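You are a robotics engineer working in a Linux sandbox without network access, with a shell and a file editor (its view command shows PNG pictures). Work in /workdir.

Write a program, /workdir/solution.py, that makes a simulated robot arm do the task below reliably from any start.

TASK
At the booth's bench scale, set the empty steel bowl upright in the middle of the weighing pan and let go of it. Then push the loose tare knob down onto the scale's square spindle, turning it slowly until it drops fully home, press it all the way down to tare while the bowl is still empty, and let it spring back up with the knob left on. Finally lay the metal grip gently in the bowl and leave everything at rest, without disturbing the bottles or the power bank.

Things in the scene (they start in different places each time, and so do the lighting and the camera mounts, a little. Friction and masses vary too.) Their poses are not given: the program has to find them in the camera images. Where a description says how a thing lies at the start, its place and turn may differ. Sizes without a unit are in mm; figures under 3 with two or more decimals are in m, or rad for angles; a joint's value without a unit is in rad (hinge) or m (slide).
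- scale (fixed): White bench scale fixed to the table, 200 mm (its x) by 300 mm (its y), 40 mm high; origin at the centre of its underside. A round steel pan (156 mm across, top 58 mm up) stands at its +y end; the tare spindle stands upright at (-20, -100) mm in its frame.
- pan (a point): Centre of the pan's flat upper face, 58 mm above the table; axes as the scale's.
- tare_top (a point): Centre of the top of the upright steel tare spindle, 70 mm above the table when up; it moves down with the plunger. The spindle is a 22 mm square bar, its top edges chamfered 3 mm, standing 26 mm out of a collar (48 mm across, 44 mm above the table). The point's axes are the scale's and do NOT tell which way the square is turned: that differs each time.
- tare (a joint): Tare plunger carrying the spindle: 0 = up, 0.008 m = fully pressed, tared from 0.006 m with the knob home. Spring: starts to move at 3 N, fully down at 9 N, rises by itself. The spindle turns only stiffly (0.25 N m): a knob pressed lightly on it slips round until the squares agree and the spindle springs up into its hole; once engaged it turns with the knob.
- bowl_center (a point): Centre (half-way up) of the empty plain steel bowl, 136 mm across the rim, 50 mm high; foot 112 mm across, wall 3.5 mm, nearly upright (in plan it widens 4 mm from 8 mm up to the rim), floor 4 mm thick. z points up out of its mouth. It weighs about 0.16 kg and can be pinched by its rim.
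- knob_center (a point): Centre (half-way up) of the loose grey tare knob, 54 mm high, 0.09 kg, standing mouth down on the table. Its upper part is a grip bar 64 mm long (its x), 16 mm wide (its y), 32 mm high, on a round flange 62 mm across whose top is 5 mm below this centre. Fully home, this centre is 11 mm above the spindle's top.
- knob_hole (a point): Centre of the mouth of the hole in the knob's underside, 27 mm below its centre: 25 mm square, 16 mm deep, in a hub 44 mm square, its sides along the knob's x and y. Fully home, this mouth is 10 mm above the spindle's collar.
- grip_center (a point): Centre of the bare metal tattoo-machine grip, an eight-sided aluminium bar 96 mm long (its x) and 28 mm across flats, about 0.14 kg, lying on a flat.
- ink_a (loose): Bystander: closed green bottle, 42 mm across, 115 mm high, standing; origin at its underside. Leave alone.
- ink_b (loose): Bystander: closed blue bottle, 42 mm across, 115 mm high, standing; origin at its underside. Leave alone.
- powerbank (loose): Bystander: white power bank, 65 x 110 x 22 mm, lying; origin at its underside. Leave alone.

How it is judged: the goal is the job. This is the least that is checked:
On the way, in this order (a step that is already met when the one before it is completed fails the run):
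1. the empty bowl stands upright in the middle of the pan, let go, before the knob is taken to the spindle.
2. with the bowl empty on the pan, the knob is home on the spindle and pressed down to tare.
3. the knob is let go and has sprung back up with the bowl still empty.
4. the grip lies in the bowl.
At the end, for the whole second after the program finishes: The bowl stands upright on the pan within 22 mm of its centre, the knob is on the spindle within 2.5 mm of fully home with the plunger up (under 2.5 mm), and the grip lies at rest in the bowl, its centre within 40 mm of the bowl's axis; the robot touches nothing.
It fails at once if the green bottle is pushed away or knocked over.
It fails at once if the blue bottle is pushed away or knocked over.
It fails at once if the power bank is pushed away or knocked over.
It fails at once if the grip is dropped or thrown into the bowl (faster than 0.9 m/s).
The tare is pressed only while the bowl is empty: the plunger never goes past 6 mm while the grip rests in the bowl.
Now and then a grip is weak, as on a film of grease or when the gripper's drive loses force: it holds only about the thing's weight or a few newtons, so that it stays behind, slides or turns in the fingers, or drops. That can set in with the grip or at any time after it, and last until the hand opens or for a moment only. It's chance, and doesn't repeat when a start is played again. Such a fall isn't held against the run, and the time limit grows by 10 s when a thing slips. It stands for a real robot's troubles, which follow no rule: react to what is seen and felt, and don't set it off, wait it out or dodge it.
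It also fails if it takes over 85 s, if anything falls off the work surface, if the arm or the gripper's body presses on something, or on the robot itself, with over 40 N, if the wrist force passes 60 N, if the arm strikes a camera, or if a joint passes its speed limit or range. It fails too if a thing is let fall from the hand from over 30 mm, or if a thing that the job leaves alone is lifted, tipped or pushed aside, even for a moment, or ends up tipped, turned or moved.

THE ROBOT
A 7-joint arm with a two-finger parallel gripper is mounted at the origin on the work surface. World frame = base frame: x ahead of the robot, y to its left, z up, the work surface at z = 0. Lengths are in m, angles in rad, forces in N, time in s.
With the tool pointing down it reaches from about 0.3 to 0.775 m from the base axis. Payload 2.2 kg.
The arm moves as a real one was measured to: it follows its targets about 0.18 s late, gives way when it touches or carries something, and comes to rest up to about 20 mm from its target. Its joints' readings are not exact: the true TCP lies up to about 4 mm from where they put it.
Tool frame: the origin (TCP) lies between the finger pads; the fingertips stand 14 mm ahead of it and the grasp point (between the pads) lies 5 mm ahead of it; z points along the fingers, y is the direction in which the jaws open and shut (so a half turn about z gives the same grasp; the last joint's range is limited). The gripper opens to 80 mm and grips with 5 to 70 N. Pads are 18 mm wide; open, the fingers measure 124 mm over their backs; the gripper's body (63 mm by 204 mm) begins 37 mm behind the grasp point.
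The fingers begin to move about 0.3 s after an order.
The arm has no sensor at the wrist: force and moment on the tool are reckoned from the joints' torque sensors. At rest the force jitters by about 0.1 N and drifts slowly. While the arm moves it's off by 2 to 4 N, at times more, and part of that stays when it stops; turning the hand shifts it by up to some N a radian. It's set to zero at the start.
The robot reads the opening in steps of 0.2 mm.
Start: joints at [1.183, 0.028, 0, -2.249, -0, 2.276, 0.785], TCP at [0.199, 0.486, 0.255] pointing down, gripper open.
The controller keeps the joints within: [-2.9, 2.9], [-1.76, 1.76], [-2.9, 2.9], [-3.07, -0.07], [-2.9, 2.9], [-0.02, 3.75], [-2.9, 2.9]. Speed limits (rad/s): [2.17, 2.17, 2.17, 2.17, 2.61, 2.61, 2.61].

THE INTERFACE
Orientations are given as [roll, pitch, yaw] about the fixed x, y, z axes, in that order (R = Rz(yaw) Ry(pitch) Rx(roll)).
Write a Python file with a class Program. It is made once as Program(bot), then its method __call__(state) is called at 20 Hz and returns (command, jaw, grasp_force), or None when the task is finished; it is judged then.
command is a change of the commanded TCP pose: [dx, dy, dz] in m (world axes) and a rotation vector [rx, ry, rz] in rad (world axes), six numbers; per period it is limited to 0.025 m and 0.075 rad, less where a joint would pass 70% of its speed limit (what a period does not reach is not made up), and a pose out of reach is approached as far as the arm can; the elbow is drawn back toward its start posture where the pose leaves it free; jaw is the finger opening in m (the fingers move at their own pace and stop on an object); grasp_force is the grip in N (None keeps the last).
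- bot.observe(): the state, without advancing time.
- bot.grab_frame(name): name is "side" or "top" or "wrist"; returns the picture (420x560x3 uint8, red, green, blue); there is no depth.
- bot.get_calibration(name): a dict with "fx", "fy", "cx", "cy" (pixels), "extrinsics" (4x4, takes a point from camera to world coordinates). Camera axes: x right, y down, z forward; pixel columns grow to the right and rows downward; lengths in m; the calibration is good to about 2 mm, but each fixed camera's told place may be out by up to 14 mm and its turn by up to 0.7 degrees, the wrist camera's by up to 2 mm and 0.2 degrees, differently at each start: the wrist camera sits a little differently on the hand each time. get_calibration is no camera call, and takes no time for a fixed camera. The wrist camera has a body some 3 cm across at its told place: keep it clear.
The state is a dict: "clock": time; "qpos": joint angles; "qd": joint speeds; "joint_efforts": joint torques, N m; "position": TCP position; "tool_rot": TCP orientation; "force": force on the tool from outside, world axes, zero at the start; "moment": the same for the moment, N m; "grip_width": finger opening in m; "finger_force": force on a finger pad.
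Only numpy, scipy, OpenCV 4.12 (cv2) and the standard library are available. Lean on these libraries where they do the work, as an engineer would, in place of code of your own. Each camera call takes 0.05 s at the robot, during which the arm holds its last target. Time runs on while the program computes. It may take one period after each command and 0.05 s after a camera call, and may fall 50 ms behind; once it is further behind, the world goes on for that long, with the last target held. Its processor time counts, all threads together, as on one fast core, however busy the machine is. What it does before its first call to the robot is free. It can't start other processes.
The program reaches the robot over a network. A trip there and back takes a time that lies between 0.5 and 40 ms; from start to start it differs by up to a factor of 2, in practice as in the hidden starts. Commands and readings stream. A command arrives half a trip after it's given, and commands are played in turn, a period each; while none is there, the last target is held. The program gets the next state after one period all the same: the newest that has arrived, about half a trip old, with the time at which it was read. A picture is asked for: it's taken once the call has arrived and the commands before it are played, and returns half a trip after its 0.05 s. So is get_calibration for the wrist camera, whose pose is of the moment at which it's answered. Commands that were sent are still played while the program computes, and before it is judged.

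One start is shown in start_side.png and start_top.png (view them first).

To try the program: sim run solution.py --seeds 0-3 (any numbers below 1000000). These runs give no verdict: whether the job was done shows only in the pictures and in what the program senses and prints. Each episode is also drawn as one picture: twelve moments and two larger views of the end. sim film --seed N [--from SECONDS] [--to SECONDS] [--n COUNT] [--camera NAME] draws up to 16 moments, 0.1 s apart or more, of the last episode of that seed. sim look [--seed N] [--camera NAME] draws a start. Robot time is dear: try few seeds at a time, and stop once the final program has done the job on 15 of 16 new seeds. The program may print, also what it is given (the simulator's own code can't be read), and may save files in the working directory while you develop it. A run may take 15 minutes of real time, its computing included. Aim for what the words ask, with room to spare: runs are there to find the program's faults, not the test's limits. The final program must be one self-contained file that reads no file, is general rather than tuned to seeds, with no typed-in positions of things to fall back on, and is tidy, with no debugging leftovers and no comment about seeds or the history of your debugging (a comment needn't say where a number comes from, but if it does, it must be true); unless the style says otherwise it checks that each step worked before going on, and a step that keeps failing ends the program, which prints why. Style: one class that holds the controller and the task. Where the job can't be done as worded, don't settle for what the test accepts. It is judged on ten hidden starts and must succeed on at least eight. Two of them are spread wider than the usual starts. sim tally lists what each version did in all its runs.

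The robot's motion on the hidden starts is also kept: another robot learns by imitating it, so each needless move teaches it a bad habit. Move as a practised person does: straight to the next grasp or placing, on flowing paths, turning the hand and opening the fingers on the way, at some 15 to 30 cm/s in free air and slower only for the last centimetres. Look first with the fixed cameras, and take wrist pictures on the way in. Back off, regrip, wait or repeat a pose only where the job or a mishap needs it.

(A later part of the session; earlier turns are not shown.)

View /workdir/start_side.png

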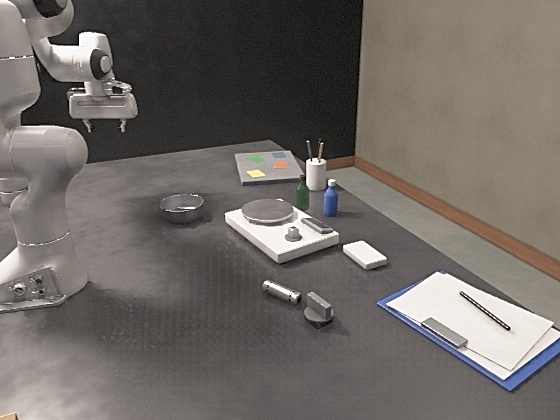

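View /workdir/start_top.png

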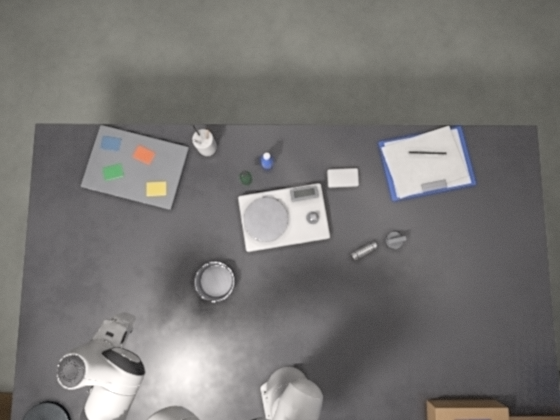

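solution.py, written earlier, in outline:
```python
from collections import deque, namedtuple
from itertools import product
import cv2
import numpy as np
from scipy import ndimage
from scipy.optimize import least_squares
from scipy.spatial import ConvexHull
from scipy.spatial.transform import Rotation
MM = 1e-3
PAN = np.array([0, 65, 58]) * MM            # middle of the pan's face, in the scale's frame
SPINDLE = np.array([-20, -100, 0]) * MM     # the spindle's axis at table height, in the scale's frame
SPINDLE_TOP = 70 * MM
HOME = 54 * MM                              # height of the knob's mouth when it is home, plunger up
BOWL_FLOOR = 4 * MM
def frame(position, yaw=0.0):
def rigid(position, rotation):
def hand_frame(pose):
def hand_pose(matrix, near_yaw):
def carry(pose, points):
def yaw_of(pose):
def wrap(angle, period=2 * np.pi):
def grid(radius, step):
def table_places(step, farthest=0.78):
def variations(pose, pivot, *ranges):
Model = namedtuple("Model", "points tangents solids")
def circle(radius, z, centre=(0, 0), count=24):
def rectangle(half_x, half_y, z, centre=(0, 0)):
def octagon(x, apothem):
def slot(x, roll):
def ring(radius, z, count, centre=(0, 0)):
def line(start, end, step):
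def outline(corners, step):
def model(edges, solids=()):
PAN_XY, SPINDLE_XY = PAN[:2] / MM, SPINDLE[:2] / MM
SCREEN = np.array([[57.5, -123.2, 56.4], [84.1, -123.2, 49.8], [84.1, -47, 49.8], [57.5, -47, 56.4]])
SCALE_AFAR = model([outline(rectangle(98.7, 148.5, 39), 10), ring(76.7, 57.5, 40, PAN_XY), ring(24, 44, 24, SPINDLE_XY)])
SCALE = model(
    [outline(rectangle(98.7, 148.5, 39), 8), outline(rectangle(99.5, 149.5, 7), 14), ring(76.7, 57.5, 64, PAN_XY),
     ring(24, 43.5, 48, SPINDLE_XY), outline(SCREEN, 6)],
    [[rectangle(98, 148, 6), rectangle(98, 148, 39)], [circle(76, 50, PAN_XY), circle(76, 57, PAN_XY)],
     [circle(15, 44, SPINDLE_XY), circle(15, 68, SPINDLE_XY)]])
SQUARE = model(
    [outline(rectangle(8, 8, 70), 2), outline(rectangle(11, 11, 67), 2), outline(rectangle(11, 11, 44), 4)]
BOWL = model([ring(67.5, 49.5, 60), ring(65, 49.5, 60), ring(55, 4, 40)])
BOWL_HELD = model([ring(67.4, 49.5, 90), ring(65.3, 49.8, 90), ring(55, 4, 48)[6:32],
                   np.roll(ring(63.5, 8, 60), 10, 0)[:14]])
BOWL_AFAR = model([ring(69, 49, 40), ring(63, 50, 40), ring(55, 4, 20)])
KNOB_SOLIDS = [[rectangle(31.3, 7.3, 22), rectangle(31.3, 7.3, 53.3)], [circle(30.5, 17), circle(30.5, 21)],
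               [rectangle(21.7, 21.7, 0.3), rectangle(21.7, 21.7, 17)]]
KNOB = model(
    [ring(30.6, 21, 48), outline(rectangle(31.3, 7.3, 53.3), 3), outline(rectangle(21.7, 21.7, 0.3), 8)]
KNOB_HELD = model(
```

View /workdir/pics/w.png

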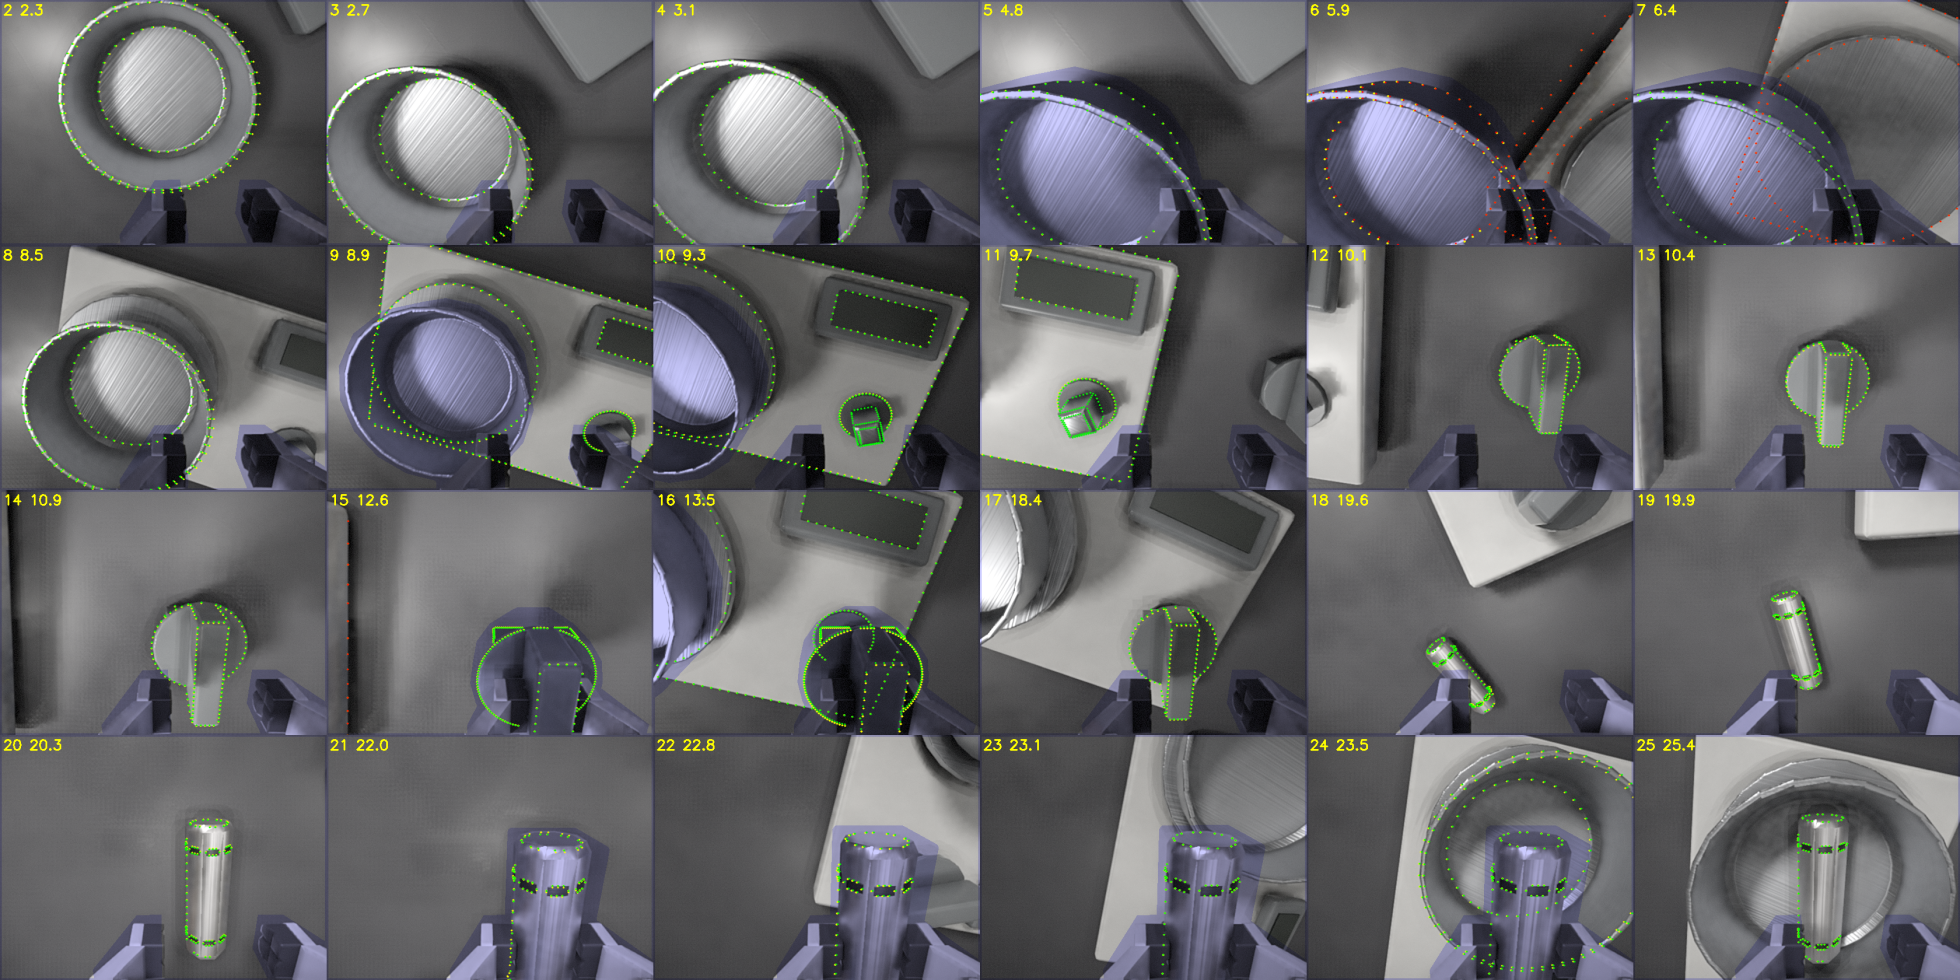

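```bash
cd /workdir; cat > ident.py <<'E'
import pickle,numpy as np,sys
from scipy.spatial.transform import Rotation as Ro
import solution as V
np.set_printoptions(precision=4,suppress=True,linewidth=200)
DH=[(0,.333,0),(0,0,-1),(0,.316,1),(.0825,0,1),(-.0825,.384,-1),(0,0,1),(.088,0,1)]
def jac(s):
    T=np.eye(4);ax=[];o=[]
    for (a,d,al),th in zip(DH,s['qpos']):
        T=T@V.rigid([a,0,0],Ro.from_rotvec([al*np.pi/2,0,0]))@V.frame([0,0,d],th);ax.append(T[:3,2]);o.append(T[:3,3])
    ax=np.array(ax);return np.vstack([np.cross(ax,s['position']-o).T,ax.T])
runs=[]
for sd in sys.argv[1:]:
    K=pickle.load(open(f'data/run_{sd}.pkl','rb'))['ticks']
    runs.append(([k['st'] for k in K],np.array([k['sent'] for k in K]),np.array([not any(w.startswith(('seat','press','touch','release')) for w in k['where']) for k in K])))
W=np.array([1,1,1,.2,.2,.1])
for dl in (.05,.1,.125,.15,.2):
  for use in ('v','vf','vfa'):
    A=[];Y=[]
    for S,C,ok in runs:
        t=np.array([s['clock'] for s in S]);QD=np.array([s['qd'] for s in S]);QDD=np.gradient(QD,t,axis=0)
        Cd=np.array([np.interp(t-dl,t,c) for c in C.T]).T
        for s,c,qd,qdd,o in zip(S,Cd,QD,QDD,ok):
            if not o or np.abs(qd).max()<.04: continue
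            J=jac(s);e=np.r_[c[:3]-s['position'],(Ro.from_euler('xyz',c[3:]+[np.pi,0,0])*Ro.from_euler('xyz',s['tool_rot']).inv()).as_rotvec()]
            cols=[J*qd,J]
            if 'f' in use: cols.append(J*np.tanh(qd/.02))
            if 'a' in use: cols+=[J*qdd,J[:,[1]]*qdd[3],J[:,[3]]*qdd[1]]
            A.append(np.hstack(cols)*W[:,None]);Y.append(e*W)
    A=np.vstack(A);Y=np.concatenate(Y);x=np.linalg.solve(A.T@A+1e-3*np.eye(A.shape[1]),A.T@Y)
    print(dl,use,(A@x-Y).reshape(-1,6).std(0)*1e3)
    if use!='v' and dl in(.1,.15): print('   tau',x[:7],'\n   c',x[7:14],'\n   f',x[14:21],'\n   a',x[21:])
E
python3 ident.py 0
```

```text
0.05 v [5.0636 6.9412 9.3051 2.3706 2.8982 1.7004]
0.05 vf [5.0338 6.0105 8.4712 1.985  2.5776 1.3654]
0.05 vfa [4.5622 3.9944 4.9979 1.7829 2.3576 1.2474]
0.1 v [4.057  5.5747 6.8774 2.1624 2.5747 1.5906]
0.1 vf [3.9898 4.7816 6.2053 1.7579 2.1348 1.2009]
   tau [0.0947 0.1793 0.1487 0.2016 0.1103 0.2188 0.1415] 
   c [-0.0118 -0.0051  0.0089  0.0037 -0.0019 -0.0126  0.0006] 
   f [0.0071 0.0091 0.0063 0.0073 0.0256 0.0165 0.0243] 
   a []
0.1 vfa [3.9434 3.8888 4.0388 1.6251 2.0145 1.1897]
   tau [0.1123 0.1871 0.112  0.1987 0.1062 0.2288 0.1431] 
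   c [-0.0093 -0.0049  0.0069  0.0039  0.0001 -0.0123 -0.0009] 
   f [0.0053 0.0064 0.0058 0.0063 0.0249 0.0118 0.0228] 
   a [ 0.0104  0.0159  0.005   0.0067  0.0026  0.01    0.0032 -0.0037  0.0037]
0.125 v [3.7757 5.097  5.878  2.082  2.4406 1.5889]
0.125 vf [3.6863 4.3438 5.2864 1.6727 1.9496 1.1877]
0.125 vfa [3.7529 3.7351 3.7562 1.5656 1.8694 1.1756]
0.15 v [3.5688 4.6482 4.9669 2.0111 2.3168 1.5799]
0.15 vf [3.4457 3.9539 4.476  1.5933 1.7837 1.1725]
   tau [0.0599 0.1433 0.0852 0.1593 0.0718 0.1746 0.093 ] 
   c [-0.0071 -0.0046  0.0045  0.0051  0.0016 -0.0137 -0.0016] 
   f [0.0056 0.007  0.0057 0.0062 0.0243 0.0143 0.0242] 
   a []
0.15 vfa [3.5654 3.4979 3.527  1.5127 1.7408 1.153 ]
   tau [0.0717 0.1476 0.064  0.1576 0.0646 0.1814 0.0949] 
   c [-0.005  -0.0044  0.0028  0.0054  0.0032 -0.0137 -0.0027] 
   f [0.0045 0.0054 0.0051 0.0056 0.0241 0.0115 0.0231] 
   a [ 0.005   0.008   0.0062  0.0038 -0.0011  0.0067 -0.0004 -0.0022  0.0001]
0.2 v [3.4193 4.0278 3.8379 1.9023 2.1198 1.5829]
0.2 vf [3.2264 3.4564 3.5479 1.4811 1.5335 1.1644]
0.2 vfa [3.3246 3.0046 3.3213 1.4415 1.5479 1.1365]
```

```bash
cd /workdir; cat > ident2.py <<'E'
import pickle,numpy as np,sys
np.set_printoptions(precision=3,suppress=True,linewidth=200)
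A=[];Y=[];lags=[.05,.2,.35,.5,.65]
for sd in sys.argv[1:]:
    K=pickle.load(open(f'data/run_{sd}.pkl','rb'))['ticks']
    t=np.array([k['st']['clock'] for k in K]);P=np.array([k['st']['position'] for k in K]);C=np.array([k['sent'][:3] for k in K])
    ok=np.array([not any(w.startswith(('seat','press','touch','release')) for w in k['where']) for k in K])
    at=lambda d:np.array([np.interp(t-d,t,c) for c in C.T]).T
    az=np.arctan2(P[:,1],P[:,0]);cyl=lambda v:np.c_[v[:,0]*np.cos(az)+v[:,1]*np.sin(az),-v[:,0]*np.sin(az)+v[:,1]*np.cos(az),v[:,2]]
    E=cyl(P-(at(.15)+at(.245)+at(.34))/3);Vs=[cyl(at(d-.075)-at(d+.075))/.15 for d in lags]
    X=np.hstack(Vs+[np.tanh(Vs[1]/.02)*.01,np.ones((len(t),1))*.01]);A.append(X[ok]);Y.append(E[ok])
    if len(sys.argv)==2:
        import cv2
        im=np.full((900,1900,3),255,'u1')
        for j in range(3):
            cv2.line(im,(0,150+300*j),(1900,150+300*j),(0,0,0))
            for y,c in((E[:,j]*6000,(0,0,255)),(Vs[1][:,j]*400,(255,0,0)),(Vs[1][:,2]*400,(0,180,0))): cv2.polylines(im,[np.c_[t*72,150+300*j-y].astype(np.int32)],False,c)
        cv2.imwrite('pics/w.png',im)
A=np.vstack(A);Y=np.vstack(Y);x=np.linalg.solve(A.T@A+1e-2*np.eye(A.shape[1]),A.T@Y)
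print(Y.std(0)*1e3,(A@x-Y).std(0)*1e3)
for j in range(3): print('rtz'[j],'\n',x[:18,j].reshape(6,3).T,x[18,j])
E
python3 ident2.py 0
```

View /workdir/pics/w.png

```text
[7.176 3.256 5.391] [2.958 2.358 2.662]
r 
 [[-0.024 -0.    -0.026 -0.004 -0.016 -0.055]
 [-0.006 -0.002 -0.    -0.006  0.002 -0.007]
 [-0.018  0.007  0.018  0.009  0.023  0.043]] -0.1582604826069997
t 
 [[ 0.008 -0.007 -0.007 -0.     0.002  0.007]
 [-0.012  0.005 -0.019  0.023  0.011 -0.007]
 [-0.001  0.007 -0.007 -0.004  0.003 -0.044]] 0.08560866790152583
z 
 [[ 0.006  0.002  0.007  0.001 -0.006  0.033]
 [-0.007  0.013  0.004  0.005 -0.    -0.037]
 [ 0.014 -0.044 -0.039  0.029 -0.019  0.023]] -0.160323667210071
```

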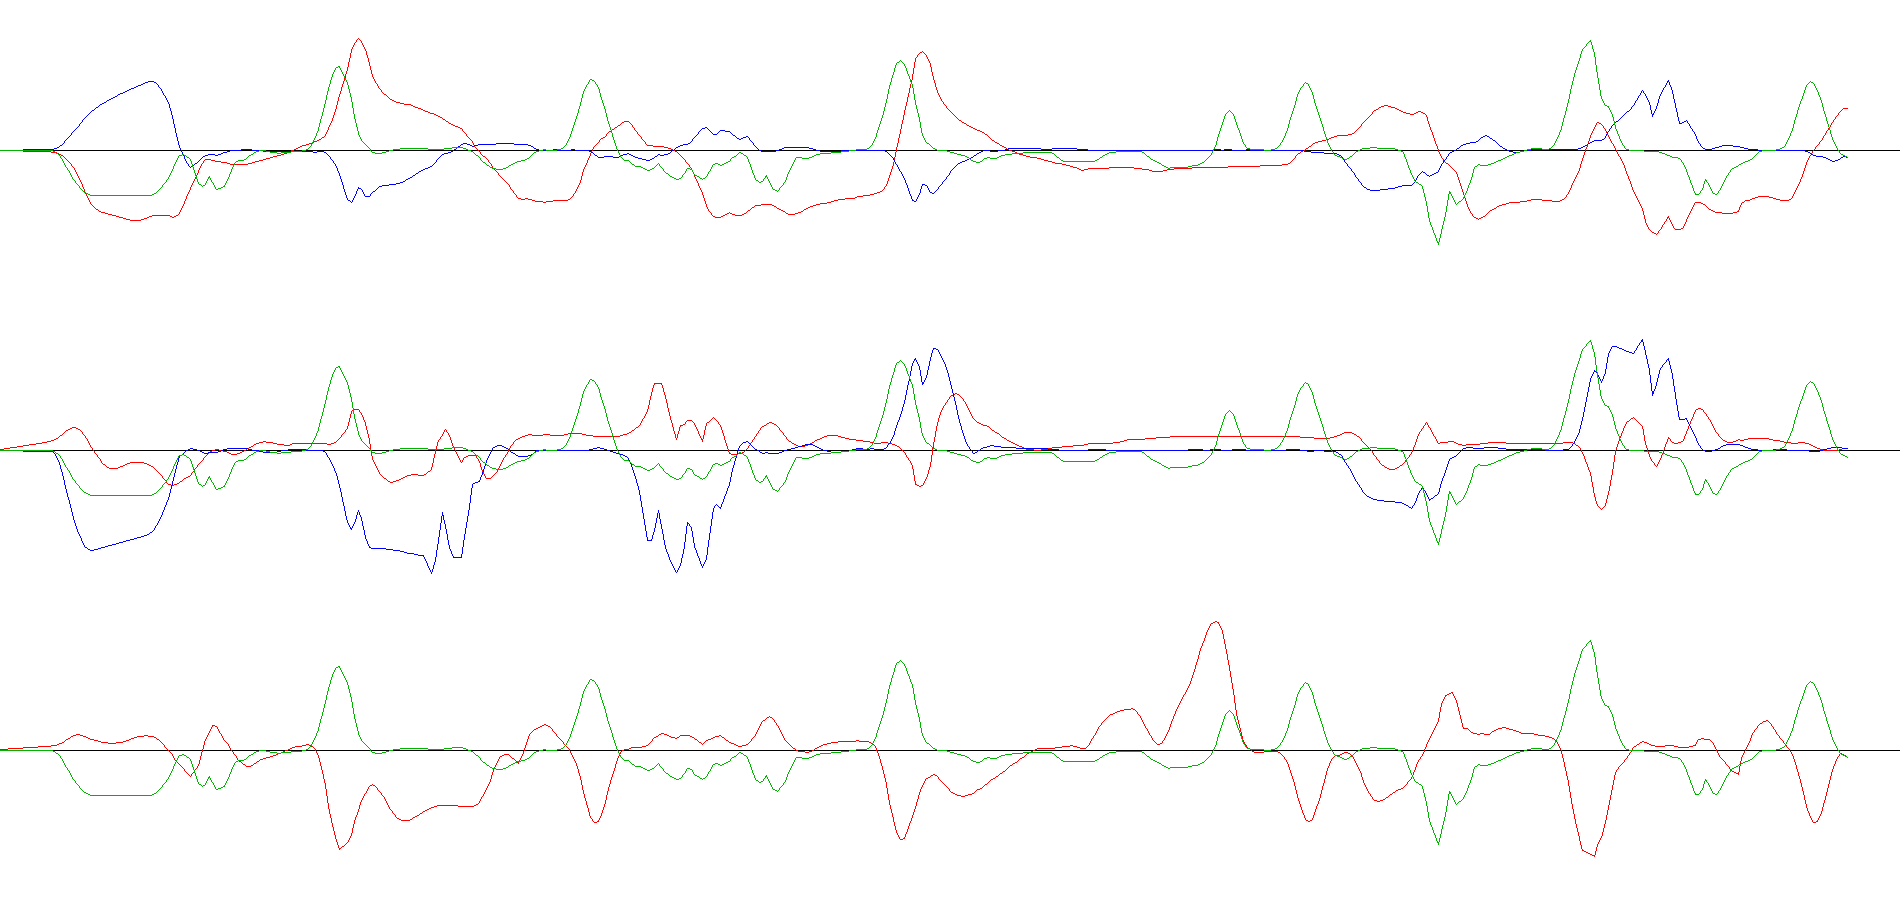

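```bash
cd /workdir; cat > ident3.py <<'E'
import pickle,numpy as np,sys
exec(open('ident.py').read().split('runs=[]')[0])
from scipy.optimize import least_squares
runs=[]
for sd in sys.argv[1:]:
    K=pickle.load(open(f'data/run_{sd}.pkl','rb'))['ticks']
    S=[k['st'] for k in K];t=np.array([s['clock'] for s in S]);C=np.array([k['sent'] for k in K])
    ok=np.array([not any(w.startswith(('seat','press','touch','release')) for w in k['where']) for k in K])
    at=lambda d:np.array([np.interp(t-d,t,c) for c in C.T]).T
    Cd=(at(.12)+at(.2)+at(.28))/3
    E=np.array([np.r_[c[:3]-s['position'],(Ro.from_euler('xyz',c[3:]+[np.pi,0,0])*Ro.from_euler('xyz',s['tool_rot']).inv()).as_rotvec()] for s,c in zip(S,Cd)])
    m=np.array([{'bowl':.16,'knob':.09,'grip':.14,None:0}[k['load']] for k in K])
    runs.append((t,np.array([jac(s) for s in S]),np.array([s['qpos'] for s in S]),np.array([s['qd'] for s in S]),E,ok,m))
W=np.array([1,1,1,.2,.2,.1])
for d in (.003,.01,.02,.04,.08,.15):
    A=[];Y=[]
    for t,J,Q,QD,E,ok,m in runs:
        H=np.zeros_like(Q)
        for i in range(1,len(t)):
            dq=Q[i]-Q[i-1];H[i]=np.sign(dq)+(H[i-1]-np.sign(dq))*np.exp(-abs(dq)/d)
        X=np.concatenate([J*H[:,None],J*QD[:,None],J*np.gradient(QD,t,axis=0)[:,None],(m[:,None]*[0,0,1,0,0,0])[...,None]],2)*W[:,None]
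        A.append(X[ok].reshape(-1,X.shape[2]));Y.append((E*W)[ok].ravel())
    A=np.vstack(A);Y=np.concatenate(Y);x=np.linalg.solve(A.T@A+1e-2*np.eye(A.shape[1]),A.T@Y)
    print(d,Y.reshape(-1,6).std(0)*1e3,(A@x-Y).reshape(-1,6).std(0)*1e3,'\n  f',x[:7],'\n  v',x[7:14],'\n  a',x[14:])
E
python3 ident3.py 0
```

```text
0.003 [8.1691 7.8558 8.4536 2.2501 2.3377 2.0668] [3.5388 2.6997 3.1438 1.7858 1.9035 1.2663] 
  f [0.0014 0.0048 0.0001 0.0056 0.0112 0.0068 0.0113] 
  v [0.0395 0.0904 0.0438 0.1007 0.0842 0.1388 0.058 ] 
  a [0.0059 0.0051 0.0082 0.0033 0.0017 0.0036 0.0006 0.0306]
0.01 [8.1691 7.8558 8.4536 2.2501 2.3377 2.0668] [3.6236 2.8281 3.1188 1.8046 1.9611 1.2418] 
  f [ 0.0008  0.005  -0.0008  0.0053  0.011   0.0064  0.0097] 
  v [0.0421 0.0909 0.0494 0.1018 0.087  0.1411 0.0568] 
  a [0.0056 0.0059 0.0076 0.0043 0.0044 0.0046 0.0007 0.0304]
0.02 [8.1691 7.8558 8.4536 2.2501 2.3377 2.0668] [3.658  2.8998 3.0981 1.8156 1.9946 1.2146] 
  f [ 0.0008  0.0052 -0.001   0.0053  0.0114  0.0064  0.0081] 
  v [0.0422 0.0916 0.0487 0.1026 0.09   0.1418 0.0569] 
  a [0.0056 0.0065 0.0073 0.0049 0.0047 0.005  0.0008 0.0304]
0.04 [8.1691 7.8558 8.4536 2.2501 2.3377 2.0668] [3.7252 2.9774 3.0589 1.8218 2.0287 1.2093] 
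  f [ 0.0009  0.0049 -0.0014  0.0045  0.0119  0.0079  0.0061] 
  v [0.0423 0.0942 0.0478 0.1057 0.095  0.1386 0.0581] 
  a [0.0057 0.0069 0.0073 0.0053 0.0039 0.0058 0.001  0.0308]
0.08 [8.1691 7.8558 8.4536 2.2501 2.3377 2.0668] [3.8053 3.0084 3.1232 1.7922 2.0337 1.2276] 
  f [ 0.0014  0.0034 -0.0021  0.0021  0.0129  0.01    0.0056] 
  v [0.0415 0.0996 0.0491 0.1125 0.1023 0.1376 0.0588] 
  a [0.0059 0.0066 0.0073 0.005  0.003  0.0063 0.0013 0.0316]
0.15 [8.1691 7.8558 8.4536 2.2501 2.3377 2.0668] [3.8176 2.9872 3.2934 1.7539 1.9758 1.2626] 
  f [ 0.0023  0.0019 -0.0029 -0.0002  0.0161  0.0107  0.0064] 
  v [0.0399 0.1037 0.0527 0.1177 0.1098 0.1425 0.0588] 
  a [0.006  0.0059 0.0073 0.0044 0.0028 0.0058 0.0015 0.0321]
```

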